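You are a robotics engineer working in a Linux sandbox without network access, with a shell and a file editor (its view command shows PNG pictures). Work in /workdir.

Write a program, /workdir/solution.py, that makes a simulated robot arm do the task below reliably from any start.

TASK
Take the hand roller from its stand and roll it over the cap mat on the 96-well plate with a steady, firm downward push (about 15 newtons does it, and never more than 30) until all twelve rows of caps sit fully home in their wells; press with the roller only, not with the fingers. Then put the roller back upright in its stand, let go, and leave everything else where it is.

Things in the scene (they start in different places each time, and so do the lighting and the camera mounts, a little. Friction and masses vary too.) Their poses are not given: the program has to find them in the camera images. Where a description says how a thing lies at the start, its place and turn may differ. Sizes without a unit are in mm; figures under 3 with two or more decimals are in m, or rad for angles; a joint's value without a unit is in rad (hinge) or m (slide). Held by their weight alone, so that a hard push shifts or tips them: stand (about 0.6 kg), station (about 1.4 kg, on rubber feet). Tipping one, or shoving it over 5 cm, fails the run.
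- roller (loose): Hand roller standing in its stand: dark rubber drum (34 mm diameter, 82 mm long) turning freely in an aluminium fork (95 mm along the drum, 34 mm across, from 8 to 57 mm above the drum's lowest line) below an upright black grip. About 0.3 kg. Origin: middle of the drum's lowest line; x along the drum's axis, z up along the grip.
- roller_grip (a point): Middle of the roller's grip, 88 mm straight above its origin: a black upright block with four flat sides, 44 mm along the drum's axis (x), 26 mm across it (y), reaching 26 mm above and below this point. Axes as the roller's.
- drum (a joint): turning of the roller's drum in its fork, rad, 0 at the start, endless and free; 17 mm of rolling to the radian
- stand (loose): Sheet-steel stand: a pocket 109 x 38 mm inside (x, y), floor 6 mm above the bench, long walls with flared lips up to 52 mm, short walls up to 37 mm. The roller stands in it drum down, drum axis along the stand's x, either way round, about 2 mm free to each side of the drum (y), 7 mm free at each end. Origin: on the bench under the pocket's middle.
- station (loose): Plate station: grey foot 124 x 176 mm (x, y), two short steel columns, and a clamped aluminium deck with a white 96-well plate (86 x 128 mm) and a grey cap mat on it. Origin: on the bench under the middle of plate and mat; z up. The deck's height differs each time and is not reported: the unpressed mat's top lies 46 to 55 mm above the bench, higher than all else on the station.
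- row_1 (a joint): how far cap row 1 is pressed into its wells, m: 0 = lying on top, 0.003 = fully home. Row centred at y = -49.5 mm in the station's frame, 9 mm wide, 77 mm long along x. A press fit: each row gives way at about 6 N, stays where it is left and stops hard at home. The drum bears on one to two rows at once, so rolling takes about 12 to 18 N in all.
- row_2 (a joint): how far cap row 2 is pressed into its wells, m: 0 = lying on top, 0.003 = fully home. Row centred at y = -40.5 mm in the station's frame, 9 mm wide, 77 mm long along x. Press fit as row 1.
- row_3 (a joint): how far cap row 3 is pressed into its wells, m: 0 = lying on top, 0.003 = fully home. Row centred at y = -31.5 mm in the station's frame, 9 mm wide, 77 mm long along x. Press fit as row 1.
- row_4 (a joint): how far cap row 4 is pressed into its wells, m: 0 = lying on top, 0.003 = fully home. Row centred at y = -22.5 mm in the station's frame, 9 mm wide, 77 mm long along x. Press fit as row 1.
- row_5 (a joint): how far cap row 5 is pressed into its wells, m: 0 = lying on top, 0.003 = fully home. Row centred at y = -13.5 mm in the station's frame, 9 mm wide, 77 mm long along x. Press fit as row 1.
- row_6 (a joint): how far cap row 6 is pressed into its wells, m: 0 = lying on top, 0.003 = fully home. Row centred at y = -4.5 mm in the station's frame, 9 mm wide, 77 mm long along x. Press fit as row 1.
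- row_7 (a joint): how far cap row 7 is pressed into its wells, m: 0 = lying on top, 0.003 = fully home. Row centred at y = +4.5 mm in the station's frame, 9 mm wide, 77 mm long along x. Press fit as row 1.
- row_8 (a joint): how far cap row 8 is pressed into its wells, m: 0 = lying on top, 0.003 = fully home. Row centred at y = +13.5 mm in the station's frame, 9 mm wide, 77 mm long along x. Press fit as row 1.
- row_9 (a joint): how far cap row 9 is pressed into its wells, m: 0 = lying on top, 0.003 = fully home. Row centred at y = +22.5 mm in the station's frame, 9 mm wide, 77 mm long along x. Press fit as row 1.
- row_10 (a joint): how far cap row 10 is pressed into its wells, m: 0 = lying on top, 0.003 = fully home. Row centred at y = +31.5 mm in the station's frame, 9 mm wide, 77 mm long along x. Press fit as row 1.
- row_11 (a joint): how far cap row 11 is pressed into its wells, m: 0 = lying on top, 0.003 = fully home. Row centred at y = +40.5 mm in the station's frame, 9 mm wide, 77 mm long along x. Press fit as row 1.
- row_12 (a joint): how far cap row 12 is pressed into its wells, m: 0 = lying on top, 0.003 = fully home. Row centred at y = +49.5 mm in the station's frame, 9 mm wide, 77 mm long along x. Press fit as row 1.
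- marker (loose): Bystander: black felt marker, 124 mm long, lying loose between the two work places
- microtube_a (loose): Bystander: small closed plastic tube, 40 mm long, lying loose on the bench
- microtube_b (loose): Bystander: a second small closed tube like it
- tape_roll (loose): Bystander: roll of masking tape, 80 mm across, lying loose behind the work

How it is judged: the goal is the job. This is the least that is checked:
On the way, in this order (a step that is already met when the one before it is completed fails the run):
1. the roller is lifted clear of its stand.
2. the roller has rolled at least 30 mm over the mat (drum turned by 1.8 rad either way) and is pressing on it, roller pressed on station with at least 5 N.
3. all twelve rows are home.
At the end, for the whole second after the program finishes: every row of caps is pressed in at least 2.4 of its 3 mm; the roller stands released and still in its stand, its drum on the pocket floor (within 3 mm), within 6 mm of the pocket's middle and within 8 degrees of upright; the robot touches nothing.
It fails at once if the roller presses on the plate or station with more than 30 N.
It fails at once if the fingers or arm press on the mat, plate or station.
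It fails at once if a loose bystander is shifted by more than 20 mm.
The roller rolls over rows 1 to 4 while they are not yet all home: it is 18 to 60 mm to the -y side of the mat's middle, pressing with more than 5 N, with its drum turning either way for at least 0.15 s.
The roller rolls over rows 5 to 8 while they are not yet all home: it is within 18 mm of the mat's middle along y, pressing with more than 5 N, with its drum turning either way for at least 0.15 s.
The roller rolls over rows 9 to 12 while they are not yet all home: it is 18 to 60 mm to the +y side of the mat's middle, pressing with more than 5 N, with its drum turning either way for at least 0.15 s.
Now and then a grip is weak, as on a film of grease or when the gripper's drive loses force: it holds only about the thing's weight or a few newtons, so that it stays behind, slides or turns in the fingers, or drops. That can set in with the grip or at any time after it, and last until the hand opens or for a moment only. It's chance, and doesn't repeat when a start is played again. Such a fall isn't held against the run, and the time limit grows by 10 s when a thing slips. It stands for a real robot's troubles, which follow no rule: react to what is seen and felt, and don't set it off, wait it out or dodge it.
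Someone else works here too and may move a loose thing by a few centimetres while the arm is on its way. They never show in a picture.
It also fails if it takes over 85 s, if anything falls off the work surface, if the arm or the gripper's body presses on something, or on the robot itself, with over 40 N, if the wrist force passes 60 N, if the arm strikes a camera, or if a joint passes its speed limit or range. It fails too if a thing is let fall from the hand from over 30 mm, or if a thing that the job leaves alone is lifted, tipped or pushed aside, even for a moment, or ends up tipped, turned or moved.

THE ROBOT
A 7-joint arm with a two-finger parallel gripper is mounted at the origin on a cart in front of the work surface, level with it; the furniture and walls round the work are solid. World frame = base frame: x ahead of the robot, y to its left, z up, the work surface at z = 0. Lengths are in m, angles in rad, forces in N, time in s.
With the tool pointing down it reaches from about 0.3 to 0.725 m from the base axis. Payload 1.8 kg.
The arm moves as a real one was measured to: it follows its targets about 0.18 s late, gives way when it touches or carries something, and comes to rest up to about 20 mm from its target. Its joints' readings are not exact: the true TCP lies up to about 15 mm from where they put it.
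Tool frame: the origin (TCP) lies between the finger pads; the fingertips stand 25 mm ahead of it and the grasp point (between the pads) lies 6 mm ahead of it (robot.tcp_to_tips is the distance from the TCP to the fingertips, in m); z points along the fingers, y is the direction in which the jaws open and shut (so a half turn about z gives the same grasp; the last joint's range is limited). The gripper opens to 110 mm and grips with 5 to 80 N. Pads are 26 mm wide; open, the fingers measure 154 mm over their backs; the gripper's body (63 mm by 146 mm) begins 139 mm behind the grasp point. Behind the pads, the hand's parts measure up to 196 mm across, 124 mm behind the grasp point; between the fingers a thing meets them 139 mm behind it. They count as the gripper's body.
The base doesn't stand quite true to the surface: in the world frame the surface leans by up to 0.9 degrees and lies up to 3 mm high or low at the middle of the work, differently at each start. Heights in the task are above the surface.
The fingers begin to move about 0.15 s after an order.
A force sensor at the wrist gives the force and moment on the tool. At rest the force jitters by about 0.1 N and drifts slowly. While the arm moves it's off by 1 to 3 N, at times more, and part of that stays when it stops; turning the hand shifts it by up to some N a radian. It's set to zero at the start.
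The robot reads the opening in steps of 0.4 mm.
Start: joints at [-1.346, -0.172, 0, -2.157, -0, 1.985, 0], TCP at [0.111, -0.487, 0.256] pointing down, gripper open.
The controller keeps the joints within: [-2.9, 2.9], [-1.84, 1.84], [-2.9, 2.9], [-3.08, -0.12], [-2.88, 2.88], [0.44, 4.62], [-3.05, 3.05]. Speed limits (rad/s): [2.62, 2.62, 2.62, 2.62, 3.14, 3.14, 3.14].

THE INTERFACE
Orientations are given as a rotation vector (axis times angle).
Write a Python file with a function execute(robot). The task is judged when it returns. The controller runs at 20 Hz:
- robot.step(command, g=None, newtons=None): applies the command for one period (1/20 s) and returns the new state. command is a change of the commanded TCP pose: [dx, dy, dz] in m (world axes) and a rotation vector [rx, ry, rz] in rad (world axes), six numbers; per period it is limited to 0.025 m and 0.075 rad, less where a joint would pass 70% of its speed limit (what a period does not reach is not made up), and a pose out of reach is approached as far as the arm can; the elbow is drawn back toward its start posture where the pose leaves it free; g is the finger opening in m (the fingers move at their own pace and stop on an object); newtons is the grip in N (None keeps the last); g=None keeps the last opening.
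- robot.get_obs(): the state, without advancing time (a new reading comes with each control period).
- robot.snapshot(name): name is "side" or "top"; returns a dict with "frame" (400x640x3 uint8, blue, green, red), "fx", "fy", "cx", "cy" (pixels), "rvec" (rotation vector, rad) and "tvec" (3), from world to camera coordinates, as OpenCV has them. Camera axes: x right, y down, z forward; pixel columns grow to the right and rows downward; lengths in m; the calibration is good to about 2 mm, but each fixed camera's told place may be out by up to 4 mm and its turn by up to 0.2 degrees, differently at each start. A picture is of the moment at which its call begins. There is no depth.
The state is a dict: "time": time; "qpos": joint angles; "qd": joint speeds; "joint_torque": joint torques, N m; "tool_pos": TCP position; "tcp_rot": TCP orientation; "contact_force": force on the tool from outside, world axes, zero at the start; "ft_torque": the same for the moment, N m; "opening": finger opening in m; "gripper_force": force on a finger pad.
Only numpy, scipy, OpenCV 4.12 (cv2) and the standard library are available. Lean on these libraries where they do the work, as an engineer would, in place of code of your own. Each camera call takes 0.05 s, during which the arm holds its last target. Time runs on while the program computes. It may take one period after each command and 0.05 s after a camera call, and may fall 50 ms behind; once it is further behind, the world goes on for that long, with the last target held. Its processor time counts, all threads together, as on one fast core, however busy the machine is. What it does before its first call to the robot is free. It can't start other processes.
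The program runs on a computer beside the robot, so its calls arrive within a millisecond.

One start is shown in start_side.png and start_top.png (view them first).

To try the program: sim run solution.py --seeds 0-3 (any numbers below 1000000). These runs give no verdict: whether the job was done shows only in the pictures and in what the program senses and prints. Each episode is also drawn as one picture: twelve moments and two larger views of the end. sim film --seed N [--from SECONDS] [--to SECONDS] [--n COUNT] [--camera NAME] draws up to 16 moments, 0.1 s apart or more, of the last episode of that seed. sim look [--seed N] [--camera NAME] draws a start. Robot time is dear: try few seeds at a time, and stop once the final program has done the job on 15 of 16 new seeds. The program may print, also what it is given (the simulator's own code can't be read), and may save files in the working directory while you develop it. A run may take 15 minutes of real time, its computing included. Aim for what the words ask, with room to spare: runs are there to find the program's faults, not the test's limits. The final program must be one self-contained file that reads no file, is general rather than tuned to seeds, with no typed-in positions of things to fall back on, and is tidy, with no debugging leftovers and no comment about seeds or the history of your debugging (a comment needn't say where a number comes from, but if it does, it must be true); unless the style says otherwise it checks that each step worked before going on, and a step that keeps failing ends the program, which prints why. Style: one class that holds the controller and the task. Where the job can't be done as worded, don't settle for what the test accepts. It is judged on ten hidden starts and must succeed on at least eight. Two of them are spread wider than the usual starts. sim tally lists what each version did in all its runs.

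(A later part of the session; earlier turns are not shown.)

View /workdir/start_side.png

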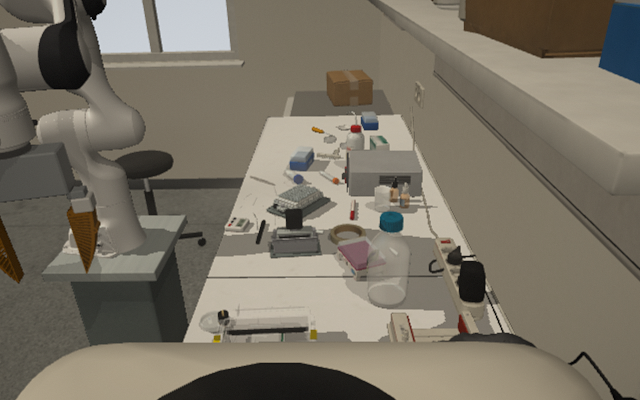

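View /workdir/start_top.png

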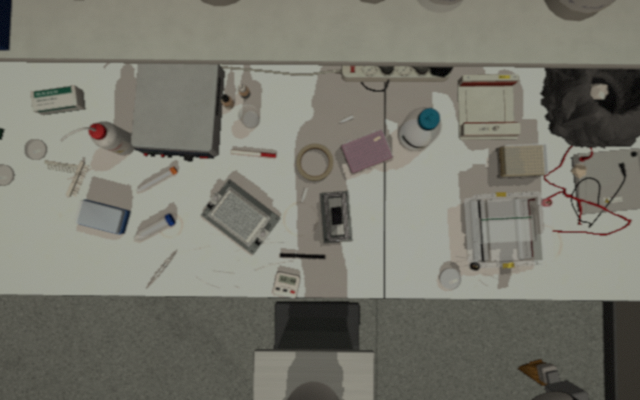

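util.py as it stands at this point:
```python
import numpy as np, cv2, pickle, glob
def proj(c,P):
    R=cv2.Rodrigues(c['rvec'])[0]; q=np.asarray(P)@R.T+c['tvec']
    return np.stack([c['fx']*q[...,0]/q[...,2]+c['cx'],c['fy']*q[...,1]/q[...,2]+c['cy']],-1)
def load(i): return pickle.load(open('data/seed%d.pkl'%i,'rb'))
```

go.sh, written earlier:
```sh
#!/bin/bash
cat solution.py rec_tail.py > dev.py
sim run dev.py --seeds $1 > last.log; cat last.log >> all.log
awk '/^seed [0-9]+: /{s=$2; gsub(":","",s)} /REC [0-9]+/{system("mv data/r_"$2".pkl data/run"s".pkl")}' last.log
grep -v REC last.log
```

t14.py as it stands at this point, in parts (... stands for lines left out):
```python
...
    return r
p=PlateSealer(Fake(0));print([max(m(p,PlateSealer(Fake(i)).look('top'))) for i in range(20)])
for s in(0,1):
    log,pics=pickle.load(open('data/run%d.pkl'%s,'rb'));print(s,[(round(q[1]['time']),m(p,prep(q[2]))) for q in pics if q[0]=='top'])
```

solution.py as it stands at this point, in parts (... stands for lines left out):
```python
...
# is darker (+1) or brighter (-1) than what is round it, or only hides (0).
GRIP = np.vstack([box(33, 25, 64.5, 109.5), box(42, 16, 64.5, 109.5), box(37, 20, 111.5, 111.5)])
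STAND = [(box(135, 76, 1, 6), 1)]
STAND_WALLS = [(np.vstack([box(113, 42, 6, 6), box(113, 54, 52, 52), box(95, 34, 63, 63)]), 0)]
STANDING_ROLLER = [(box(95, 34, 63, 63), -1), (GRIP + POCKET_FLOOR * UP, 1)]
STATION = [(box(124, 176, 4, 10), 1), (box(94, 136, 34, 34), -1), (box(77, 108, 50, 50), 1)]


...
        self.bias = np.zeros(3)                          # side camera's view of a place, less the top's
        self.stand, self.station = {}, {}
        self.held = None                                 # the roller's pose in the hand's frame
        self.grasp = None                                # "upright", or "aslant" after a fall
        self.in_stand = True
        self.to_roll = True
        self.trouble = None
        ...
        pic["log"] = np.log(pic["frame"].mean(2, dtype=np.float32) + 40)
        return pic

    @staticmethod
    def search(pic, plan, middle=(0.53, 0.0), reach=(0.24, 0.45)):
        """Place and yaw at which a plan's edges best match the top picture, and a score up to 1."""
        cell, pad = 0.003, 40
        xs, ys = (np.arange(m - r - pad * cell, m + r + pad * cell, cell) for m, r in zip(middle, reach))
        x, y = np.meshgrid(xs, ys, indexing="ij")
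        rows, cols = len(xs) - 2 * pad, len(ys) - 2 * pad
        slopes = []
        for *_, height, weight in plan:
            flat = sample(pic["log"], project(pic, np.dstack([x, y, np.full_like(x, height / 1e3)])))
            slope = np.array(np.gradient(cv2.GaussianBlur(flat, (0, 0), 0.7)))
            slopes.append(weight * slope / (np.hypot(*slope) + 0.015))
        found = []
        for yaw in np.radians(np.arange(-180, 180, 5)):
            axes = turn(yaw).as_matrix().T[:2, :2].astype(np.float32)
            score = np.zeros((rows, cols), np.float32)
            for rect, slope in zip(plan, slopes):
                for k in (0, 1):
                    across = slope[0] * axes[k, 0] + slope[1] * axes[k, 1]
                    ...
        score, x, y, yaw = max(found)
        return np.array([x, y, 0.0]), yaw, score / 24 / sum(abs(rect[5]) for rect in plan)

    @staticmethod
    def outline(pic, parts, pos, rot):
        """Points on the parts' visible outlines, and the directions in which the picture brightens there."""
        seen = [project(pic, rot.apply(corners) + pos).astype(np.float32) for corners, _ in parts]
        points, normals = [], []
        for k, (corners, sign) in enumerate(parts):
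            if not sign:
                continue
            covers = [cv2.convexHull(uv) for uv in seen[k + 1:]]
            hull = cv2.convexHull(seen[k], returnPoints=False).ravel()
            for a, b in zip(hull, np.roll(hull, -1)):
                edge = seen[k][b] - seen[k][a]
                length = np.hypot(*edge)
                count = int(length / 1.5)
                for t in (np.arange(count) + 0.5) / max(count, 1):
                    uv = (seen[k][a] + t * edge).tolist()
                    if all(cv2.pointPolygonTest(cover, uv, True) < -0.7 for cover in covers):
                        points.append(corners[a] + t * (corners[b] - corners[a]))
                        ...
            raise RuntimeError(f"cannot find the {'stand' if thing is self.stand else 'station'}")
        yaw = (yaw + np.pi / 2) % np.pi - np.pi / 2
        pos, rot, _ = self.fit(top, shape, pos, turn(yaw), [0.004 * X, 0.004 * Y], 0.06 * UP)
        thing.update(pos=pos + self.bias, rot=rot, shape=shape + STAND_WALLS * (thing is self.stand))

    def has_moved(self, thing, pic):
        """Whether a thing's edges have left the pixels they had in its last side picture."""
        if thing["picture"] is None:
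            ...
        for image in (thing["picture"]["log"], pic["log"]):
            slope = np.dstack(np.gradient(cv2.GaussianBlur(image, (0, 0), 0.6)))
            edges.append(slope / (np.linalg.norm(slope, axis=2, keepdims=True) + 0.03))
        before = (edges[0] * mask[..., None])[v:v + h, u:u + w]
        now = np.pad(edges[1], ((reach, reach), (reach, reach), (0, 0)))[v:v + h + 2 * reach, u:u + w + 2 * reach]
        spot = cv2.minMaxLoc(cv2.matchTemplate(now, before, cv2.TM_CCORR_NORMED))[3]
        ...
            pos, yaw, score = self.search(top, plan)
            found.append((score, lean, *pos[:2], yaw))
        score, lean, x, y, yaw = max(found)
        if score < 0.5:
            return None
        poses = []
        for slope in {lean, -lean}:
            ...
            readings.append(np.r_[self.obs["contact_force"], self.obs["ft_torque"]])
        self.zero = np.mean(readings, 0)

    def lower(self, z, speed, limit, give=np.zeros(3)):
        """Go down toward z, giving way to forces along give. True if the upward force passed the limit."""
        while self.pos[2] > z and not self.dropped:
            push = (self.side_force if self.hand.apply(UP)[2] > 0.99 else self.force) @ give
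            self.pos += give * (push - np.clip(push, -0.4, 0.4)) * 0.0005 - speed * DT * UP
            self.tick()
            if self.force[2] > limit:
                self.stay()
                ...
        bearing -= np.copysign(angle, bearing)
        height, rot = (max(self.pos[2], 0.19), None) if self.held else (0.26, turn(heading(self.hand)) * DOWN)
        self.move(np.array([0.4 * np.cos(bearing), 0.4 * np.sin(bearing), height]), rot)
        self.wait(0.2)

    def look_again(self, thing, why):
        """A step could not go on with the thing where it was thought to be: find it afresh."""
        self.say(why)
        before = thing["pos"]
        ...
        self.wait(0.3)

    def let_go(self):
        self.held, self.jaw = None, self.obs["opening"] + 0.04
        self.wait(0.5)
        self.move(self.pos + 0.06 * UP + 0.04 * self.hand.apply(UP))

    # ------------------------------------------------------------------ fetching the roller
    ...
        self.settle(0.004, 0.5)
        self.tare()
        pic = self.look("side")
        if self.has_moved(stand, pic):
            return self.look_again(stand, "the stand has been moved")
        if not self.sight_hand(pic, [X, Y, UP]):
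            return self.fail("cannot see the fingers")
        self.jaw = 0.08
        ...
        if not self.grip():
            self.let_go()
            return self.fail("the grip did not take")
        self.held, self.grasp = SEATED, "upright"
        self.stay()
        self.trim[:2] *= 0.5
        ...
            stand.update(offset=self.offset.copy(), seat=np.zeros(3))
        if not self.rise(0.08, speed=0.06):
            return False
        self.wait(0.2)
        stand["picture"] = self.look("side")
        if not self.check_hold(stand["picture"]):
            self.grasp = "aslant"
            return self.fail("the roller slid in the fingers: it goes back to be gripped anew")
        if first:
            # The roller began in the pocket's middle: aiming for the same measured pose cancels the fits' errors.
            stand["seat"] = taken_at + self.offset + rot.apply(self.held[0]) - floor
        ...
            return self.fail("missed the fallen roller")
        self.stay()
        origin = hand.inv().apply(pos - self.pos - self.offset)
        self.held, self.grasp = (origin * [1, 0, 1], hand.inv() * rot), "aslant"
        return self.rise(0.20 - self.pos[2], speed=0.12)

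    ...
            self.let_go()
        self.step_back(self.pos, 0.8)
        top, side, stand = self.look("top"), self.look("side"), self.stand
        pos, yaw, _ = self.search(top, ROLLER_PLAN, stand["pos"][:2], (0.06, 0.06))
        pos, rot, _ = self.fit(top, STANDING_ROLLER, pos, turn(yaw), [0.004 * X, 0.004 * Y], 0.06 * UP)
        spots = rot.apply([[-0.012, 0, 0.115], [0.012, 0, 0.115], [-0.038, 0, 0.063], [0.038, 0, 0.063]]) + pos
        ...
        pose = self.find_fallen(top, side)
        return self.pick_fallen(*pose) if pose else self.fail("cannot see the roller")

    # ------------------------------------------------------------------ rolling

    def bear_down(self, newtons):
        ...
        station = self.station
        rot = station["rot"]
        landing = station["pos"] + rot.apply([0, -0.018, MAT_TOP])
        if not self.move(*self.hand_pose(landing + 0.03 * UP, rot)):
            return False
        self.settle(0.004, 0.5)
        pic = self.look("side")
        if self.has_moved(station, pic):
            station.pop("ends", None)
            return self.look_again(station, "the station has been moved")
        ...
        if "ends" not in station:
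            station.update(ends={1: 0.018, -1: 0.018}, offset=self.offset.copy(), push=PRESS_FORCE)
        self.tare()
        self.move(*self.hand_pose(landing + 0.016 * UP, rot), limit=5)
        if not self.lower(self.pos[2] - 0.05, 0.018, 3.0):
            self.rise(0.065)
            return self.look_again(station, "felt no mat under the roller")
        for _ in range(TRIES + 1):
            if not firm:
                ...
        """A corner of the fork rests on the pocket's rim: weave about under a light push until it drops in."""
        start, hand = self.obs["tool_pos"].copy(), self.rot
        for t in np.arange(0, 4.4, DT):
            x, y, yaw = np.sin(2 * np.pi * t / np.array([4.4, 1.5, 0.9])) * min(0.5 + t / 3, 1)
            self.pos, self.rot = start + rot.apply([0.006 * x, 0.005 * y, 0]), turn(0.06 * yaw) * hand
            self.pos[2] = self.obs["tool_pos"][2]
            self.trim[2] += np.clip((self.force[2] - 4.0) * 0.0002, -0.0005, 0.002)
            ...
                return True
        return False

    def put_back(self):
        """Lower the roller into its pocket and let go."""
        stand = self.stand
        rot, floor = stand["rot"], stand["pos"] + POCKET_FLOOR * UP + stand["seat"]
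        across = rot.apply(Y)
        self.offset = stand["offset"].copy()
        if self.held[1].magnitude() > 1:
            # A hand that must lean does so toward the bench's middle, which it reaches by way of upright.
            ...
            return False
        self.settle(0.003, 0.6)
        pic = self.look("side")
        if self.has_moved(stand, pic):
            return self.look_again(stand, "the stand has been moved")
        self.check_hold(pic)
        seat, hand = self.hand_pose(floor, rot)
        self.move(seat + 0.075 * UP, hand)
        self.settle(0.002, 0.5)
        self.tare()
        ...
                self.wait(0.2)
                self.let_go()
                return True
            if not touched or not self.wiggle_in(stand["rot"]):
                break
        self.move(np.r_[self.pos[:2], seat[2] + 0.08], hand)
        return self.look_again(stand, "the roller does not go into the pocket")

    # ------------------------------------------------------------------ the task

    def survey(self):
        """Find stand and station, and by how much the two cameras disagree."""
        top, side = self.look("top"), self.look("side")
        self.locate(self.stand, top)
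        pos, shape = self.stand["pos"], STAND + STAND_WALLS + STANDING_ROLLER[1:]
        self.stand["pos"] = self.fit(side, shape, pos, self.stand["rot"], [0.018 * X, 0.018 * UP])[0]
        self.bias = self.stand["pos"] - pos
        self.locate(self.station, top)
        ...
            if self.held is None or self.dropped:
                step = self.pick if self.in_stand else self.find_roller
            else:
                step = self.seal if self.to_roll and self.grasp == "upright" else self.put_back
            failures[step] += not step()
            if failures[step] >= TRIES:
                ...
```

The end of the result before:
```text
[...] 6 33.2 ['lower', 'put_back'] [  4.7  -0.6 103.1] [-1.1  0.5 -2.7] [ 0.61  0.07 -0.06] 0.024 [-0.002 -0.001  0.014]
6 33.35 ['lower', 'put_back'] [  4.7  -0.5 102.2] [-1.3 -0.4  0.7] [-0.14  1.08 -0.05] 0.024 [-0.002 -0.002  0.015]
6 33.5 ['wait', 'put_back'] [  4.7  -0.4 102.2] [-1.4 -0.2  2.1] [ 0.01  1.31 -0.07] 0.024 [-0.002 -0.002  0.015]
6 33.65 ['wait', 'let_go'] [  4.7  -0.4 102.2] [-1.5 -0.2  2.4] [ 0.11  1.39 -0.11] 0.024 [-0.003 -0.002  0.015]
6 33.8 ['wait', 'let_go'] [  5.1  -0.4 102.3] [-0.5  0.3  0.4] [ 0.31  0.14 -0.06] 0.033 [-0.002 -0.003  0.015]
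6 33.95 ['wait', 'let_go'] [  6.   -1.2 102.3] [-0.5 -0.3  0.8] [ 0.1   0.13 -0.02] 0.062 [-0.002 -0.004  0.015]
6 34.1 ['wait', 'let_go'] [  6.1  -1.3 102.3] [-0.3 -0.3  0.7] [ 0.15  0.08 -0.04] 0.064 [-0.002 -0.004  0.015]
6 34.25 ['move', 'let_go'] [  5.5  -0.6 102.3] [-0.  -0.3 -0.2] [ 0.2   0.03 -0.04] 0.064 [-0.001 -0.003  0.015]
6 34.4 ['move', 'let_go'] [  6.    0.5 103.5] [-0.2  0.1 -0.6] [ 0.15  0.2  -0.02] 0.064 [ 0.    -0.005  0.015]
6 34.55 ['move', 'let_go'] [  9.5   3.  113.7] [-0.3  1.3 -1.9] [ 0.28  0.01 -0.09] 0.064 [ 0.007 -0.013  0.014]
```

```bash
cd /workdir; python3 - <<'E'
s=open('solution.py').read()
def rep(a,b):
    global s
    assert s.count(a)==1,(s.count(a),a);s=s.replace(a,b)
rep('''        thing.update(pos=pos + self.bias, rot=rot, shape=shape + STAND_WALLS * (thing is self.stand))
''','''        thing.update(pos=pos + self.bias, rot=rot)

    def stance(self, top):
        """Where the roller stands, in the stand's frame, or None if it is not in the stand."""
        pos, yaw, _ = self.search(top, ROLLER_PLAN, self.stand["pos"][:2], (0.06, 0.06))
        pos, rot, _ = self.fit(top, STANDING_ROLLER, pos, turn(yaw), [0.004 * X, 0.004 * Y], 0.06 * UP)
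        spots = rot.apply([[-0.012, 0, 0.115], [0.012, 0, 0.115], [-0.038, 0, 0.063], [0.038, 0, 0.063]]) + pos
        grip, fork = sample(top["log"], project(top, spots)[None]).reshape(2, 2)
        if grip.max() > fork.min() - 0.45:
            return None
        self.locate(self.stand, top)
        place = self.stand["rot"].inv().apply(pos + self.bias - self.stand["pos"])
        return place if abs(place[0]) < 0.012 and abs(place[1]) < 0.02 else None
''')
a=s.index("    def has_moved");b=s.index("        before = (edges[0]")
s=s[:a]+'''    @staticmethod
    def has_moved(thing, shape, pic):
        """Whether a thing's edges have left the pixels they had in its last side picture."""
        if thing["picture"] is None:
            return False
        mask = np.zeros(pic["log"].shape, np.uint8)
        for corners, _ in shape:
            uv = project(pic, thing["rot"].apply(corners) + thing["pos"])
            cv2.fillConvexPoly(mask, cv2.convexHull(np.rint(uv).astype(np.int32)), 1)
        mask = cv2.dilate(mask, None)
        u, v, w, h = cv2.boundingRect(mask)
        edges, reach = [], 24
        for image in (thing["picture"]["log"], pic["log"]):
            slope = np.array(np.gradient(cv2.GaussianBlur(image, (0, 0), 0.6)))
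            dv, du = slope / (np.hypot(*slope) + 0.03)
            edges.append(np.dstack([du * du - dv * dv, 2 * du * dv]))  # unsigned, as the arm's shadow flips edges
'''+s[b:]
rep("STAND_WALLS = [(","EMPTY_STAND = STAND + [(")
rep("STATION = [(box","FULL_STAND = EMPTY_STAND + STANDING_ROLLER[1:]\nSTATION = [(box")
rep('''        if self.has_moved(stand, pic):
            return self.look_again(stand, "the stand has been moved")
        if not self.sight''','''        if self.has_moved(stand, FULL_STAND, pic):
            return self.look_again(stand, "the stand has been moved")
        if not self.sight''')
rep("self.has_moved(stand, pic)","self.has_moved(stand, EMPTY_STAND, pic)")
rep("self.has_moved(station, pic)","self.has_moved(station, STATION, pic)")
rep('''        pos, shape = self.stand["pos"], STAND + STAND_WALLS + STANDING_ROLLER[1:]
        self.stand["pos"] = self.fit(side, shape, pos,''','''        stance = self.stance(top)
        self.stand["stance"] = np.zeros(3) if stance is None else stance
        pos = self.stand["pos"]
        self.stand["pos"] = self.fit(side, FULL_STAND, pos,''')
a=s.index("        pos, yaw, _ = self.search(top, ROLLER_PLAN, stand[");b=s.index("    # ------------------------------------------------------------------ rolling")
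s=s[:a]+'''        stance = self.stance(top)
        if stance is None:
            pose = self.find_fallen(top, side)
            return self.pick_fallen(*pose) if pose else self.fail("cannot see the roller")
        self.in_stand, stand["picture"] = True, side
        if self.to_roll:
            return True
        along, across, _ = stance - stand["stance"]
        self.say(f"the roller is back in its stand, {along * 1e3:+.0f} mm along it and {across * 1e3:+.0f} mm across")
        self.finished = (abs(along) < 0.0045 and abs(across) < 0.007) or self.obs["time"] > TIME_LIMIT - 24
        stand["seat"] = stand["seat"] - stand["rot"].apply(0.5 * along * X)
        return self.finished or self.fail("that is off its middle: seating it again")

'''+s[b:]
rep("TRIES = 4\n","TRIES = 4\nTIME_LIMIT = 85.0\n")
rep("        if score < 0.5:\n            return None","        if score < 0.78:\n            return None")
rep('''        self.held, self.jaw = None, self.obs["opening"] + 0.04
        self.wait(0.5)
''','''        """Open the hand, gently at first, and withdraw."""
        self.held, opening = None, self.obs["opening"]
        for more in (0.001, 0.002, 0.003, 0.005, 0.008, 0.014, 0.025, 0.04):
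            self.jaw = opening + more
            self.tick()
        self.wait(0.2)
''')
rep('''            push = (self.side_force if self.hand.apply(UP)[2] > 0.99 else self.force) @ give
            self.pos += give * (push - np.clip(push, -0.4, 0.4)) * 0.0005 - speed * DT * UP
''','''            self.give_way(give)
            self.pos[2] -= speed * DT
''')
rep('''    def lower(self''','''    def give_way(self, axis):
        """Shift the target a little with the force along a level axis."""
        push = (self.side_force if self.hand.apply(UP)[2] > 0.99 else self.force) @ axis
        self.pos += axis * (push - np.clip(push, -0.4, 0.4)) * 0.0005

    def lower(self''')
rep('''                self.wait(0.2)
                self.let_go()
                return True
''','''                for _ in range(7):  # until the pocket bears the roller's weight and no more
                    self.give_way(across)
                    self.trim[2] += np.clip((self.force[2] - 3.0) * 0.0003, -0.0005, 0.002)
                    self.tick()
                self.let_go()
                self.finished = not self.to_roll and self.obs["time"] > TIME_LIMIT - 5
                return True
''')
rep('''            x, y, yaw = np.sin(2 * np.pi * t / np.array([4.4, 1.5, 0.9])) * min(0.5 + t / 3, 1)
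''','''            x, y, yaw = np.sin(2 * np.pi * t / np.array([2.9, 1.5, 0.9])) * np.clip([t - 1.5, 0.7 + t, 0.4 + t / 3], 0, 1)
''')
rep("landing + 0.03 * UP","landing + 0.027 * UP")
open('solution.py','w').write(s)
E
./go.sh 20-27 | grep -v "locate:"
```

```text
seed 20: ran (44.47 s, 0.32 s of it while the program computed)
  peaks (forces smoothed over 0.04 s; joint_speed as a share of its limit): {'wrist_N': 16.5, 'joint_speed': 0.35}; upsets: ['station was moved 26 mm at 11.0 s']
    [ 10.1 s]   . check_hold: True [-0.8 -0.   0.4] tilt 0.00 off [-2.5  2.1 -2.7] sc 0.86
    [ 10.1 s] roller lifted
    [ 12.4 s] the station has been moved
    [ 16.6 s]   . check_hold: True [-1.9 -0.   0.9] tilt 0.00 off [-7.6  3.2 -7.1] sc 0.86
    [ 23.6 s]   . roll: 1 True at 54.6 ends [43.3 18. ] depth 4.5
    [ 28.1 s]   . roll: -1 True at -44.8 ends [43.3 32.6] depth 4.1
    [ 28.8 s]   . roll: 1 True at -26.5 ends [43.3 32.6] depth 4.2
    [ 29.5 s] all twelve rows are home
    [ 29.5 s]   . check_hold: True [ 1.2 -0.   1.9] tilt 0.00 off [-7.6  3.2 -7.1] sc 0.86
    [ 30.2 s]   . check_hold: True [ 0.1 -0.   0.8] tilt 0.00 off [-7.6  3.2 -7.1] sc 0.86
    [ 32.9 s]   . check_hold: True [-0.6 -0.   0.7] tilt 0.00 off [-2.6  2.1 -2.7] sc 0.85
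    [ 37.4 s]   . wiggle_in: True
    [ 43.1 s] the roller is back in its stand, +0 mm along it and -1 mm across
    [ 43.1 s] done
seed 21: ran (38.61 s, 0.31 s of it while the program computed)
  peaks (forces smoothed over 0.04 s; joint_speed as a share of its limit): {'wrist_N': 15.79, 'joint_speed': 0.3}
    [ 11.4 s]   . check_hold: True [ 1.8 -0.   0.1] tilt 0.00 off [-10.7   5.1  -6. ] sc 0.85
    [ 11.4 s] roller lifted
    [ 13.5 s]   . check_hold: True [ 3.2 -0.   1.1] tilt 0.00 off [-9.4  5.2 -4.7] sc 0.85
    [ 19.5 s]   . roll: 1 True at 44.6 ends [31.5 18. ] depth 3.3
    [ 24.3 s]   . roll: -1 True at -56.5 ends [31.5 44.9] depth 2.7
    [ 25.3 s]   . roll: 1 True at -37.3 ends [31.5 44.9] depth 2.8
    [ 26.0 s] all twelve rows are home
    [ 26.0 s]   . check_hold: True [ 2.8 -0.   1.8] tilt 0.00 off [-8.8  5.3 -5.5] sc 0.85
    [ 26.7 s]   . check_hold: True [ 2.9 -0.   1. ] tilt 0.00 off [-8.7  5.3 -4.1] sc 0.84
    [ 29.3 s]   . check_hold: True [ 2.5 -0.   0.3] tilt 0.00 off [-10.7   5.1  -6. ] sc 0.85
    [ 37.2 s] the roller is back in its stand, -0 mm along it and +1 mm across
    [ 37.2 s] done
seed 22: ran (38.4 s, 0.35 s of it while the program computed)
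  peaks (forces smoothed over 0.04 s; joint_speed as a share of its limit): {'wrist_N': 16.16, 'joint_speed': 0.22}
    [ 10.7 s]   . check_hold: True [0.6 0.  0.8] tilt 0.00 off [-5.6  5.2  0.2] sc 0.79
    [ 10.7 s] roller lifted
    [ 12.9 s]   . check_hold: True [0.7 0.  0.8] tilt 0.00 off [-9.4  4.5 -1.2] sc 0.76
    [ 19.6 s]   . roll: 1 True at 55.6 ends [42.2 18. ] depth 3.8
    [ 24.1 s]   . roll: -1 True at -44.7 ends [42.2 33.3] depth 3.7
    [ 24.9 s]   . roll: 1 True at -26.7 ends [42.2 33.3] depth 3.7
    [ 25.6 s] all twelve rows are home
    [ 25.6 s]   . check_hold: True [0.2 0.  0.3] tilt 0.00 off [-9.4  4.5 -1.2] sc 0.73
    [ 26.3 s]   . check_hold: True [-0.6  0.   0.3] tilt 0.00 off [-9.4  4.5 -1.2] sc 0.72
    [ 28.9 s]   . check_hold: True [1.1 0.  0.6] tilt 0.00 off [-5.6  5.3  0.8] sc 0.78
    [ 37.0 s] the roller is back in its stand, +0 mm along it and -0 mm across
    [ 37.0 s] done
seed 23: ran (42.97 s, 0.32 s of it while the program computed)
  peaks (forces smoothed over 0.04 s; joint_speed as a share of its limit): {'wrist_N': 18.43, 'joint_speed': 0.29}; upsets: ['station was moved 27 mm at 2.0 s']
    [ 10.8 s]   . check_hold: True [ 1.6 -0.   0. ] tilt 0.00 off [-10.4   0.8  -2.1] sc 0.85
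    [ 10.8 s] roller lifted
    [ 12.8 s] the station has been moved
    [ 16.7 s]   . check_hold: True [ 4.  -0.  -0.5] tilt 0.00 off [-8.4  0.6  0.9] sc 0.86
    [ 22.6 s]   . roll: 1 True at 46.0 ends [33.7 18. ] depth 3.5
    [ 27.2 s]   . roll: -1 True at -53.1 ends [33.7 41.3] depth 2.8
    [ 28.2 s]   . roll: 1 True at -34.3 ends [33.7 41.3] depth 2.9
    [ 28.9 s] all twelve rows are home
    [ 28.9 s]   . check_hold: True [ 2.9 -0.  -0.3] tilt 0.00 off [-7.8  0.6  1. ] sc 0.85
    [ 29.6 s]   . check_hold: True [ 3.2 -0.  -0.1] tilt 0.00 off [-7.8  0.6  1. ] sc 0.86
    [ 32.3 s]   . check_hold: True [ 1.4 -0.   0.1] tilt 0.00 off [-10.4   0.8  -2.1] sc 0.88
    [ 35.6 s]   . wiggle_in: True
    [ 41.6 s] the roller is back in its stand, +1 mm along it and -1 mm across
    [ 41.6 s] done
seed 24: ran (43.15 s, 0.3 s of it while the program computed)
  peaks (forces smoothed over 0.04 s; joint_speed as a share of its limit): {'wrist_N': 15.12, 'joint_speed': 0.26}; upsets: ['station was moved 35 mm at 11.6 s']
    [ 10.4 s]   . check_hold: True [ 1.7 -0.   0.1] tilt 0.00 off [ -5.   14.9 -13.1] sc 0.86
    [ 10.4 s] roller lifted
    [ 12.7 s] the station has been moved
    [ 16.4 s]   . check_hold: True [ 0.7 -0.  -0.7] tilt 0.00 off [-11.6  13.8 -13.5] sc 0.89
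    [ 22.7 s]   . roll: 1 True at 56.2 ends [43.7 18. ] depth 2.7
    [ 27.0 s]   . roll: -1 True at -44.7 ends [43.7 32.7] depth 4.0
    [ 28.0 s]   . roll: 1 True at -25.4 ends [43.7 32.7] depth 3.7
    [ 28.7 s] all twelve rows are home
    [ 28.7 s]   . check_hold: True [ 1.  -0.   0.3] tilt 0.00 off [-11.6  13.8 -15.1] sc 0.86
    [ 29.4 s]   . check_hold: True [ 0.6 -0.   0. ] tilt 0.00 off [-10.9  13.9 -14.3] sc 0.87
    [ 32.1 s]   . check_hold: True [ 2.3 -0.  -0. ] tilt 0.00 off [ -5.   14.9 -13.1] sc 0.86
    [ 36.1 s]   . wiggle_in: True
    [ 41.8 s] the roller is back in its stand, -2 mm along it and -2 mm across
    [ 41.8 s] done
seed 25: ran (37.99 s, 0.29 s of it while the program computed)
  peaks (forces smoothed over 0.04 s; joint_speed as a share of its limit): {'wrist_N': 15.57, 'joint_speed': 0.24}
    [ 10.3 s]   . check_hold: True [ 2.2 -0.   0.8] tilt 0.00 off [-6.2  0.9  2.1] sc 0.82
    [ 10.3 s] roller lifted
    [ 12.7 s]   . check_hold: True [ 3.7 -0.   0.4] tilt 0.00 off [-1.6  1.7  6. ] sc 0.79
    [ 18.4 s]   . roll: 1 True at 44.3 ends [31.6 18. ] depth 3.6
    [ 23.1 s]   . roll: -1 True at -54.7 ends [31.6 42.7] depth 3.0
    [ 24.2 s]   . roll: 1 True at -35.3 ends [31.6 42.7] depth 3.2
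    [ 24.9 s] all twelve rows are home
    [ 24.9 s]   . check_hold: True [ 3.7 -0.  -0.4] tilt 0.00 off [-1.5  1.7  7.3] sc 0.77
    [ 25.6 s]   . check_hold: True [ 3.3  0.  -0.1] tilt 0.00 off [-1.5  1.7  6.7] sc 0.75
    [ 28.4 s]   . check_hold: True [0.3 0.  0.7] tilt 0.00 off [-5.5  1.1  2.8] sc 0.81
    [ 36.6 s] the roller is back in its stand, +1 mm along it and -1 mm across
    [ 36.6 s] done
seed 26: ran (42.47 s, 0.32 s of it while the program computed)
  peaks (forces smoothed over 0.04 s; joint_speed as a share of its limit): {'wrist_N': 16.19, 'joint_speed': 0.27}
    [ 10.3 s]   . check_hold: True [ 0.5 -0.   0.6] tilt 0.00 off [-9.2  5.  -6.7] sc 0.88
    [ 10.3 s] roller lifted
    [ 12.7 s]   . check_hold: True [2.6 0.  1.2] tilt 0.00 off [-4.6  3.7 -3.8] sc 0.84
    [ 15.6 s]   . roll: 1 False at -13.8 ends [18. 18.] depth 6.3
    [ 16.3 s]   . check_hold: True [-0.6  0.   5.2] tilt 0.00 off [-5.1  3.9 -2.6] sc 0.83
    [ 16.3 s]   . check_hold: True [-0.5  0.   5.5] tilt 0.00 off [-5.1  3.9 -2.6] sc 0.85
    [ 16.3 s] the grip is weak: gripping anew
    [ 22.7 s]   . roll: 1 True at 41.6 ends [29.8 18. ] depth 2.8
    [ 27.4 s]   . roll: -1 True at -58.5 ends [29.8 46.8] depth 2.1
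    [ 28.3 s]   . roll: 1 True at -39.1 ends [29.8 46.8] depth 2.2
    [ 29.0 s] all twelve rows are home
    [ 29.0 s]   . check_hold: True [-2.8  0.   0.5] tilt 0.00 off [-4.6  3.7 -2.5] sc 0.83
    [ 29.7 s]   . check_hold: True [-2.8  0.   0.7] tilt 0.00 off [-4.6  3.7 -3.1] sc 0.84
    [ 32.9 s]   . check_hold: True [-4.2  0.   1.3] tilt 0.00 off [-9.9  5.2 -6.8] sc 0.87
    [ 41.1 s] the roller is back in its stand, -0 mm along it and -4 mm across
    [ 41.1 s] done
seed 27: ran (61.97 s, 0.37 s of it while the program computed)
  peaks (forces smoothed over 0.04 s; joint_speed as a share of its limit): {'wrist_N': 16.38, 'joint_speed': 0.21}; upsets: ['station was moved 32 mm at 11.3 s']
    [ 10.1 s]   . check_hold: True [4.5 0.  2.4] tilt 0.00 off [-1.7  1.9  1.3] sc 0.84
    [ 10.1 s] roller lifted
    [ 12.6 s] the station has been moved
    [ 16.4 s]   . check_hold: True [3.5 0.  2.5] tilt 0.00 off [-4.8  1.2 -1.9] sc 0.87
    [ 22.3 s]   . roll: 1 True at 51.8 ends [39.8 18. ] depth 2.4
    [ 26.6 s]   . roll: -1 True at -48.4 ends [39.8 35.8] depth 3.4
    [ 27.5 s]   . roll: 1 True at -29.3 ends [39.8 35.8] depth 3.2
    [ 28.2 s] all twelve rows are home
    [ 28.2 s]   . check_hold: True [ 4.3 -0.   1.8] tilt 0.00 off [-4.8  1.2 -1. ] sc 0.87
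    [ 28.9 s]   . check_hold: True [ 4.2 -0.   2.8] tilt 0.00 off [-4.8  1.2 -1.9] sc 0.87
    [ 32.1 s]   . check_hold: True [ 5.6 -0.   2.5] tilt 0.00 off [-2.3  2.1  1.9] sc 0.87
    [ 36.2 s]   . wiggle_in: True
    [ 41.6 s] the roller is back in its stand, -1 mm along it and +10 mm across
    [ 41.6 s] that is off its middle: seating it again
    [ 50.7 s]   . check_hold: True [ 3.1 -0.   0.9] tilt 0.00 off [-1.8  3.7 -0.2] sc 0.86
    [ 50.7 s] roller lifted
    [ 51.2 s]   . check_hold: True [ 2.9 -0.   0.4] tilt 0.00 off [-1.7  1.9  1.3] sc 0.86
    [ 55.0 s]   . wiggle_in: True
    [ 60.5 s] the roller is back in its stand, -2 mm along it and +4 mm across
    [ 60.5 s] done
8 run
```

```bash
cd /workdir; python3 - <<'E'
from util import *
import re
txt=open('last.log').read().split('\nseed ')
for s,t in zip(range(20,28),txt):
    log,pics=pickle.load(open('data/run%d.pkl'%s,'rb'));p,R=pics[-1][4]['station']
    L=[l for l in log if 'roll' in l['st']];g=lambda k:np.array([l[k] for l in L])
    y=R.inv().apply(g('tool_pos')-p)[:,1]*1e3;F=(g('contact_force')-g('zero')[:,:3])
    loc=re.findall(r'locate: \[(.*?)\] (\S+)',t);a=np.array(loc[0][0].split(),float)+pics[-1][4]['bias']*1e3;b=np.array(loc[-1][0].split(),float)
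    print(s,'span %.1f'%np.ptp(y),'Fz 5/50/95/max',np.percentile(F[:,2],[5,50,95,100]).round(1),'side max %.1f'%np.hypot(*F[:,:2].T).max(),'stand shift',(b-a)[:2].round(1),round(float(loc[-1][1])-float(loc[0][1]),3))
s=open('solution.py').read()
def rep(a,b):
    global s
    assert s.count(a)==1,(s.count(a),a);s=s.replace(a,b)
rep('''            self.grasp = "aslant"
            return self.fail("the roller slid in the fingers: it goes back to be gripped anew")
''','''            self.say("the roller slid in the fingers: it goes back to be gripped anew")
            self.usable = False
            self.insert(floor + stand["seat"], rot)
            return False
''')
rep('''        self.grasp = None                                # "upright", or "aslant" after a fall
''','''        self.usable = False                              # whether that grasp will do for rolling
''')
rep('self.held, self.grasp = SEATED, "upright"','self.held, self.usable = SEATED, True')
rep('self.held, self.grasp = (origin * [1, 0, 1], hand.inv() * rot), "aslant"','self.held, self.usable = (origin * [1, 0, 1], hand.inv() * rot), False')
rep('self.to_roll and self.grasp == "upright"','self.to_roll and self.usable')
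rep('''        self.move(*self.hand_pose(landing + 0.016 * UP, rot), limit=5)
        if not self.lower(self.pos[2] - 0.05, 0.018, 3.0):
            self.rise(0.065)
''','''        pos, hand = self.hand_pose(landing + 0.016 * UP, rot)
        self.move(np.r_[pos[:2], min(pos[2], self.pos[2])], hand, limit=5)
        if not self.lower(self.pos[2] - 0.055, 0.018, 3.0):
            self.rise(0.07)
''')
a=s.index("        seat, hand = self.hand_pose(floor, rot)");b=s.index("    # ------------------------------------------------------------------ the task")
body=s[a:b]
s=s[:a]+"        return self.insert(floor, rot)\n\n"+s[b:]
body=body.replace("self.move(seat + 0.075 * UP, hand)","self.move(np.r_[seat[:2], min(seat[2] + 0.075, self.pos[2])], hand)").replace('self.wiggle_in(stand["rot"])','self.wiggle_in(self.stand["rot"])').replace("self.look_again(stand,","self.look_again(self.stand,")
body=body.replace("        seat, hand = self.hand_pose(floor, rot)\n","        (seat, hand), across = self.hand_pose(floor, rot), rot.apply(Y)\n")
rep('''    def put_back(self):
        """Lower the roller into its pocket and let go."""
''','''    def insert(self, floor, rot):
        """From above the pocket, lower the roller to its floor and let go."""
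'''+body+'''    def put_back(self):
        """Carry the roller to its stand and set it in."""
''')
rep('''        across = rot.apply(Y)
        self.offset = stand["offset"].copy()''','''        self.offset = stand["offset"].copy()''')
rep('''        if not self.check_hold(stand["picture"]):
''','''        if not self.check_hold(stand["picture"]):
            if self.dropped:
                return False
''')
open('solution.py','w').write(s)
E
awk 'length>120{print FILENAME": "FNR": "length}' solution.py; sed -n '/def let_go/,$p' solution.py
```

```text
20 span 108.3 Fz 5/50/95/max [12.7 15.8 17.4 18.9] side max 5.3 stand shift [-0.6  1. ] -0.039
21 span 107.3 Fz 5/50/95/max [14.3 16.  17.3 19.7] side max 5.2 stand shift [ 0.  -0.1] 0.0
22 span 109.5 Fz 5/50/95/max [13.5 15.9 17.2 19.8] side max 4.7 stand shift [0. 0.] 0.0
23 span 107.1 Fz 5/50/95/max [14.4 15.7 18.5 22.7] side max 5.3 stand shift [0.1 0.1] 0.0
24 span 106.7 Fz 5/50/95/max [14.1 15.8 17.6 19.7] side max 5.3 stand shift [0.1 0.3] 0.008
25 span 105.6 Fz 5/50/95/max [14.2 16.  17.5 18.6] side max 5.0 stand shift [0.1 0. ] -0.002
26 span 109.2 Fz 5/50/95/max [14.  16.  17.5 19.5] side max 4.8 stand shift [ 0.2 -0.1] 0.001
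27 span 106.5 Fz 5/50/95/max [13.8 15.8 17.5 18.9] side max 4.8 stand shift [1.5 2.4] -0.034
solution.py: 727: 122
    def let_go(self):
        """Open the hand, gently at first, and withdraw."""
        self.held, opening = None, self.obs["opening"]
        for more in (0.001, 0.002, 0.003, 0.005, 0.008, 0.014, 0.025, 0.04):
            self.jaw = opening + more
            self.tick()
        self.wait(0.2)
        self.move(self.pos + 0.06 * UP + 0.04 * self.hand.apply(UP))

    # ------------------------------------------------------------------ fetching the roller

    def pick(self):
        """Take the roller from its stand and lift it clear."""
        stand = self.stand
        floor, rot = stand["pos"] + POCKET_FLOOR * UP, stand["rot"]
        grasp, across = floor + GRASP_HEIGHT * UP, rot.apply(Y)
        self.jaw = 0.110
        self.move(grasp + 0.09 * UP, rot * DOWN)
        self.settle(0.004, 0.5)
        self.tare()
        pic = self.look("side")
        if self.has_moved(stand, FULL_STAND, pic):
            return self.look_again(stand, "the stand has been moved")
        if not self.sight_hand(pic, [X, Y, UP]):
            return self.fail("cannot see the fingers")
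        self.jaw = 0.08
        if not self.move(grasp - self.offset + 0.006 * UP, speed=0.08, limit=6):
            self.rise(0.09)
            return self.look_again(stand, "the fingers met something on their way to the grip")
        self.jaw = 0.07
        self.settle(0.002, 0.8)
        self.centre_on_grip()
        self.offset += across * ((grasp - self.pos - self.offset) @ across)
        self.sight_hand(self.look("side"), [rot.apply(X), UP])
        self.move(grasp - self.offset)
        self.settle(0.002, 0.6)
        self.in_stand = False
        if not self.grip():
            self.let_go()
            return self.fail("the grip did not take")
        self.held, self.usable = SEATED, True
        self.stay()
        self.trim[:2] *= 0.5
        taken_at, first = self.pos.copy(), "offset" not in stand
        self.offset += across * ((grasp - taken_at - self.offset) @ across)
        if first:
            stand.update(offset=self.offset.copy(), seat=np.zeros(3))
        if not self.rise(0.08, speed=0.06):
            return False
        self.wait(0.2)
        stand["picture"] = self.look("side")
        if not self.check_hold(stand["picture"]):
            if self.dropped:
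                return False
            self.say("the roller slid in the fingers: it goes back to be gripped anew")
            self.usable = False
            self.insert(floor + stand["seat"], rot)
            return False
        if first:
            # The roller began in the pocket's middle: aiming for the same measured pose cancels the fits' errors.
            stand["seat"] = taken_at + self.offset + rot.apply(self.held[0]) - floor
        self.say("roller lifted")
        return True

    def pick_fallen(self, pos, rot):
        """Grip a fallen roller across its grip's narrow sides, the hand leaning so that it can stand it up."""
        lean = np.clip(0.56 + 0.8 * np.arcsin(rot.apply(UP)[2]), 0.45, 1.3)
        back = rot.apply([0, np.cos(lean), np.sin(lean)])
        bearing = np.arctan2(pos[1], pos[0])
        hands = [Rot.from_matrix(np.c_[np.cross(jaws, back), jaws, back]) for jaws in (rot.apply(X), rot.apply(-X))]
        hand = min(hands, key=lambda option: (turn(-bearing) * option).magnitude())
        grasp = pos + rot.apply(0.085 * UP) + 0.024 * back
        self.jaw = 0.085
        self.move(grasp + 0.16 * UP, hand * DOWN)
        self.move(grasp - self.offset + 0.06 * UP)
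        self.settle(0.003, 0.6)
        self.tare()
        self.sight_hand(self.look("side"), [X, Y, UP])
        self.move(grasp - self.offset + 0.02 * UP, limit=5)
        self.settle(0.002, 0.8)
        self.sight_hand(self.look("side"), [X, UP])
        self.move(grasp - self.offset, speed=0.02, limit=3)
        self.settle(0.002, 0.6)
        if not self.grip(GRIP_LENGTH):
            self.let_go()
            return self.fail("missed the fallen roller")
        self.stay()
        origin = hand.inv().apply(pos - self.pos - self.offset)
        self.held, self.usable = (origin * [1, 0, 1], hand.inv() * rot), False
        return self.rise(0.20 - self.pos[2], speed=0.12)

    def find_roller(self):
        """With the hand empty, see where the roller is: well in its stand, badly in it, or fallen."""
        if self.dropped:
            self.say("the roller has fallen")
            self.let_go()
        self.step_back(self.pos, 0.8)
        top, side, stand = self.look("top"), self.look("side"), self.stand
        stance = self.stance(top)
        if stance is None:
            pose = self.find_fallen(top, side)
            return self.pick_fallen(*pose) if pose else self.fail("cannot see the roller")
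        self.in_stand, stand["picture"] = True, side
        if self.to_roll:
            return True
        along, across, _ = stance - stand["stance"]
        self.say(f"the roller is back in its stand, {along * 1e3:+.0f} mm along it and {across * 1e3:+.0f} mm across")
        self.finished = (abs(along) < 0.0045 and abs(across) < 0.007) or self.obs["time"] > TIME_LIMIT - 24
        stand["seat"] = stand["seat"] - stand["rot"].apply(0.5 * along * X)
        return self.finished or self.fail("that is off its middle: seating it again")

    # ------------------------------------------------------------------ rolling

    def bear_down(self, newtons):
        """One period of force control: this push downward, none along the drum's axis."""
        axis = np.cross(self.rolling, UP)
        self.pos[2] += np.clip((self.force[2] - newtons) * 0.0002, -0.0015, 0.004)
        self.pos += axis * np.clip((self.force @ axis) * 0.0001, -0.0005, 0.0005)
        self.tick()

    def roll(self, way, track, gap=None, goal=np.inf):
        """Roll along the mat (way: +1 or -1) to a goal, or until a gap without rows. False if the grip gave.

        Each row still standing meets the drum with a jump in the drag. The furthest jump either way is
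        kept in station["ends"]. Places count from the mat's supposed middle, in the direction of travel.
        """
        station, along = self.station, way * self.rolling
        ends = station["ends"]
        start, on_row, extreme = None, False, 0.0
        for _ in range(300):
            at = (self.obs["tool_pos"] + station["offset"] - station["pos"]) @ along
            height, drag = self.obs["tool_pos"][2], -self.side_force @ along
            track.append((way * at, height))
            start = at if start is None else start
            if at < start + 0.003:
                extreme = drag
            elif on_row and drag < extreme - 0.7:
                on_row, extreme = False, drag
            elif not on_row and drag > extreme + 0.9:
                on_row, extreme = True, drag
                ends[way] = max(ends[way], min(at, 2 * END_ROW + 0.004 - ends[-way]))
            else:
                extreme = max(extreme, drag) if on_row else min(extreme, drag)
            if self.obs["gripper_force"] < GRIP_FORCE / 2 or (height < station["touch"] - 0.006 and abs(drag) < 5):
                return False
            if at > goal or (gap and at > ends[way] + gap and (drag < 2.2 or at > ends[way] + gap + 0.007)):
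                break
            if at > max(start + 0.015, 0.03) and drag < -1.5 and height < track[-12:][0][1] - 0.0004:
                ends[way] = at - 0.022  # running off the mat's edge
                break
            if (self.pos - self.obs["tool_pos"]) @ along < 0.012:
                self.pos += along * (0.016 if gap and at > 0.015 else 0.026) * DT
            self.bear_down(np.clip(station["push"] - 3 * (drag - 7), 4, station["push"]))
        else:
            return False
        # The soft arm would run on, off the mat: take out its lead and lean it back.
        self.stay(self.pos - along * ((self.pos - self.obs["tool_pos"]) @ along))
        self.trim[:3] -= along * ((self.trim[:3] - station["trim"]) @ along + 0.004)
        return True

    def rows_home(self, track):
        """Whether the drum has run over every row on one smooth level, that of the rows' hard stop."""
        places, heights = np.array(track).T
        ends = self.station["ends"]
        spots = (ends[1] - ends[-1]) / 2 + np.linspace(-0.045, 0.045, 31)
        lowest = np.where(np.abs(places - spots[:, None]) < 0.0025, heights, np.inf).min(1)
        return np.isfinite(lowest).all() and (lowest - np.polyval(np.polyfit(spots, lowest, 2), spots)).max() < 0.0003

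    def roll_mat(self):
        """From the touch on the mat, press, roll to both ends and ease off. False if the grip gave."""
        station, track = self.station, []
        ends = station["ends"]
        station.update(touch=self.obs["tool_pos"][2], trim=self.trim[:3].copy())
        self.rolling = station["rot"].apply(Y)
        for _ in range(22):
            self.bear_down(station["push"])
        held = self.roll(1, track, ROW_GAP) and self.roll(-1, track, ROW_GAP)
        if held and ends[1] + ends[-1] < 2 * END_ROW - 0.005:
            self.say("a row may have gone unfelt: rolling one row further each way")
            held = self.roll(1, track, ROW_GAP + 0.008) and self.roll(-1, track, ROW_GAP + 0.008)
        held = held and self.roll(1, track, goal=0.006 - ends[-1])
        for _ in range(14):
            self.bear_down(1.0)
        self.rolling = None
        self.stay()
        if held and self.rows_home(track):
            self.say("all twelve rows are home")
            self.to_roll = False
        elif held:
            self.say("some rows are not home yet")
            station["push"] = min(station["push"] + 2, 20)
        return held

    def regrip(self):
        """Loosen the fingers round the roller as it stands on the mat, and grip it anew."""
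        self.say("the grip is weak: gripping anew")
        drum = self.obs["tool_pos"] + self.hand.apply(self.held[0])
        self.jaw = GRIP_WIDTH + 0.007
        self.wait(0.4)
        self.move(drum + GRASP_HEIGHT * UP, self.station["rot"] * DOWN)
        self.settle(0.002, 0.8)
        self.held = SEATED
        self.grip()

    def seal(self):
        """Carry the roller to the mat, roll it home, and lift off with a grip that holds."""
        station = self.station
        rot = station["rot"]
        landing = station["pos"] + rot.apply([0, -0.018, MAT_TOP])
        if not self.move(*self.hand_pose(landing + 0.027 * UP, rot)):
            return False
        self.settle(0.004, 0.5)
        pic = self.look("side")
        if self.has_moved(station, STATION, pic):
            station.pop("ends", None)
            return self.look_again(station, "the station has been moved")
        firm = self.check_hold(pic)
        if "ends" not in station:
            station.update(ends={1: 0.018, -1: 0.018}, offset=self.offset.copy(), push=PRESS_FORCE)
        self.tare()
        pos, hand = self.hand_pose(landing + 0.016 * UP, rot)
        self.move(np.r_[pos[:2], min(pos[2], self.pos[2])], hand, limit=5)
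        if not self.lower(self.pos[2] - 0.055, 0.018, 3.0):
            self.rise(0.07)
            return self.look_again(station, "felt no mat under the roller")
        for _ in range(TRIES + 1):
            if not firm:
                self.check_hold(self.look("side"))
                self.regrip()
                self.lower(self.pos[2] - 0.02, 0.015, 4.0)
            if self.dropped:
                return False
            held = self.roll_mat() if self.to_roll else True
            firm = self.check_hold(self.look("side")) and held
            if firm and not self.to_roll:
                self.rise(0.012)
                self.wait(0.3)
                firm = self.check_hold(self.look("side"))
                if firm:
                    return self.rise(0.025)
                self.lower(self.pos[2] - 0.025, 0.015, 2.0)
        if self.to_roll:
            self.to_roll, self.trouble = False, "the rows could not be rolled home"
        self.rise(0.04)
        return False

    # ------------------------------------------------------------------ putting the roller back

    def wiggle_in(self, rot):
        """A corner of the fork rests on the pocket's rim: weave about under a light push until it drops in."""
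        start, hand = self.obs["tool_pos"].copy(), self.rot
        for t in np.arange(0, 4.4, DT):
            x, y, yaw = np.sin(2 * np.pi * t / np.array([2.9, 1.5, 0.9])) * np.clip([t - 1.5, 0.7 + t, 0.4 + t / 3], 0, 1)
            self.pos, self.rot = start + rot.apply([0.006 * x, 0.005 * y, 0]), turn(0.06 * yaw) * hand
            self.pos[2] = self.obs["tool_pos"][2]
            self.trim[2] += np.clip((self.force[2] - 4.0) * 0.0002, -0.0005, 0.002)
            self.tick()
            if self.dropped or self.obs["tool_pos"][2] < start[2] - 0.003:
                self.rot, axis = Rot.from_rotvec(self.obs["tcp_rot"]), rot.apply(X)
                self.stay(self.obs["tool_pos"] - 0.6 * axis * ((self.obs["tool_pos"] - start) @ axis))
                return True
        return False

    def insert(self, floor, rot):
        """From above the pocket, lower the roller to its floor and let go."""
        (seat, hand), across = self.hand_pose(floor, rot), rot.apply(Y)
        self.move(np.r_[seat[:2], min(seat[2] + 0.075, self.pos[2])], hand)
        self.settle(0.002, 0.5)
        self.tare()
        for _ in range(3):
            touched = self.lower(seat[2] + 0.008, 0.028, 5.0, across) or self.lower(seat[2] - 0.03, 0.012, 4.0, across)
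            if self.dropped:
                return False
            if touched and self.pos[2] < seat[2] + 0.018:
                for _ in range(7):  # until the pocket bears the roller's weight and no more
                    self.give_way(across)
                    self.trim[2] += np.clip((self.force[2] - 3.0) * 0.0003, -0.0005, 0.002)
                    self.tick()
                self.let_go()
                self.finished = not self.to_roll and self.obs["time"] > TIME_LIMIT - 5
                return True
            if not touched or not self.wiggle_in(self.stand["rot"]):
                break
        self.move(np.r_[self.pos[:2], seat[2] + 0.08], hand)
        return self.look_again(self.stand, "the roller does not go into the pocket")

    def put_back(self):
        """Carry the roller to its stand and set it in."""
        stand = self.stand
        rot, floor = stand["rot"], stand["pos"] + POCKET_FLOOR * UP + stand["seat"]
        self.offset = stand["offset"].copy()
        if self.held[1].magnitude() > 1:
            # A hand that must lean does so toward the bench's middle, which it reaches by way of upright.
            ways = (rot, rot * turn(np.pi))
            rot = min(ways, key=lambda way: (way * self.held[1].inv()).apply(UP)[1] * floor[1])
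            halfway = (heading(self.hand) + heading(rot * self.held[1].inv())) / 2
            self.move(np.r_[(self.pos[:2] + floor[:2]) / 2, 0.22], turn(halfway) * DOWN)
        if not self.move(*self.hand_pose(floor + 0.078 * UP, rot)):
            return False
        self.settle(0.003, 0.6)
        pic = self.look("side")
        if self.has_moved(stand, EMPTY_STAND, pic):
            return self.look_again(stand, "the stand has been moved")
        self.check_hold(pic)
        return self.insert(floor, rot)

    # ------------------------------------------------------------------ the task

    def survey(self):
        """Find stand and station, and by how much the two cameras disagree."""
        top, side = self.look("top"), self.look("side")
        self.locate(self.stand, top)
        stance = self.stance(top)
        self.stand["stance"] = np.zeros(3) if stance is None else stance
        pos = self.stand["pos"]
        self.stand["pos"] = self.fit(side, FULL_STAND, pos, self.stand["rot"], [0.018 * X, 0.018 * UP])[0]
        self.bias = self.stand["pos"] - pos
        self.locate(self.station, top)
        self.stand["picture"] = self.station["picture"] = side

    def run(self):
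        self.survey()
        failures = Counter()
        while not self.finished:
            if self.held is None or self.dropped:
                step = self.pick if self.in_stand else self.find_roller
            else:
                step = self.seal if self.to_roll and self.usable else self.put_back
            failures[step] += not step()
            if failures[step] >= TRIES:
                raise RuntimeError(f"the step {step.__name__} keeps failing")
        if self.trouble:
            raise RuntimeError(self.trouble)
        self.say("done")


def execute(robot):
    sealer = PlateSealer(robot)
    try:
        sealer.run()
    except RuntimeError as why:
        sealer.say(f"giving up: {why}")
```

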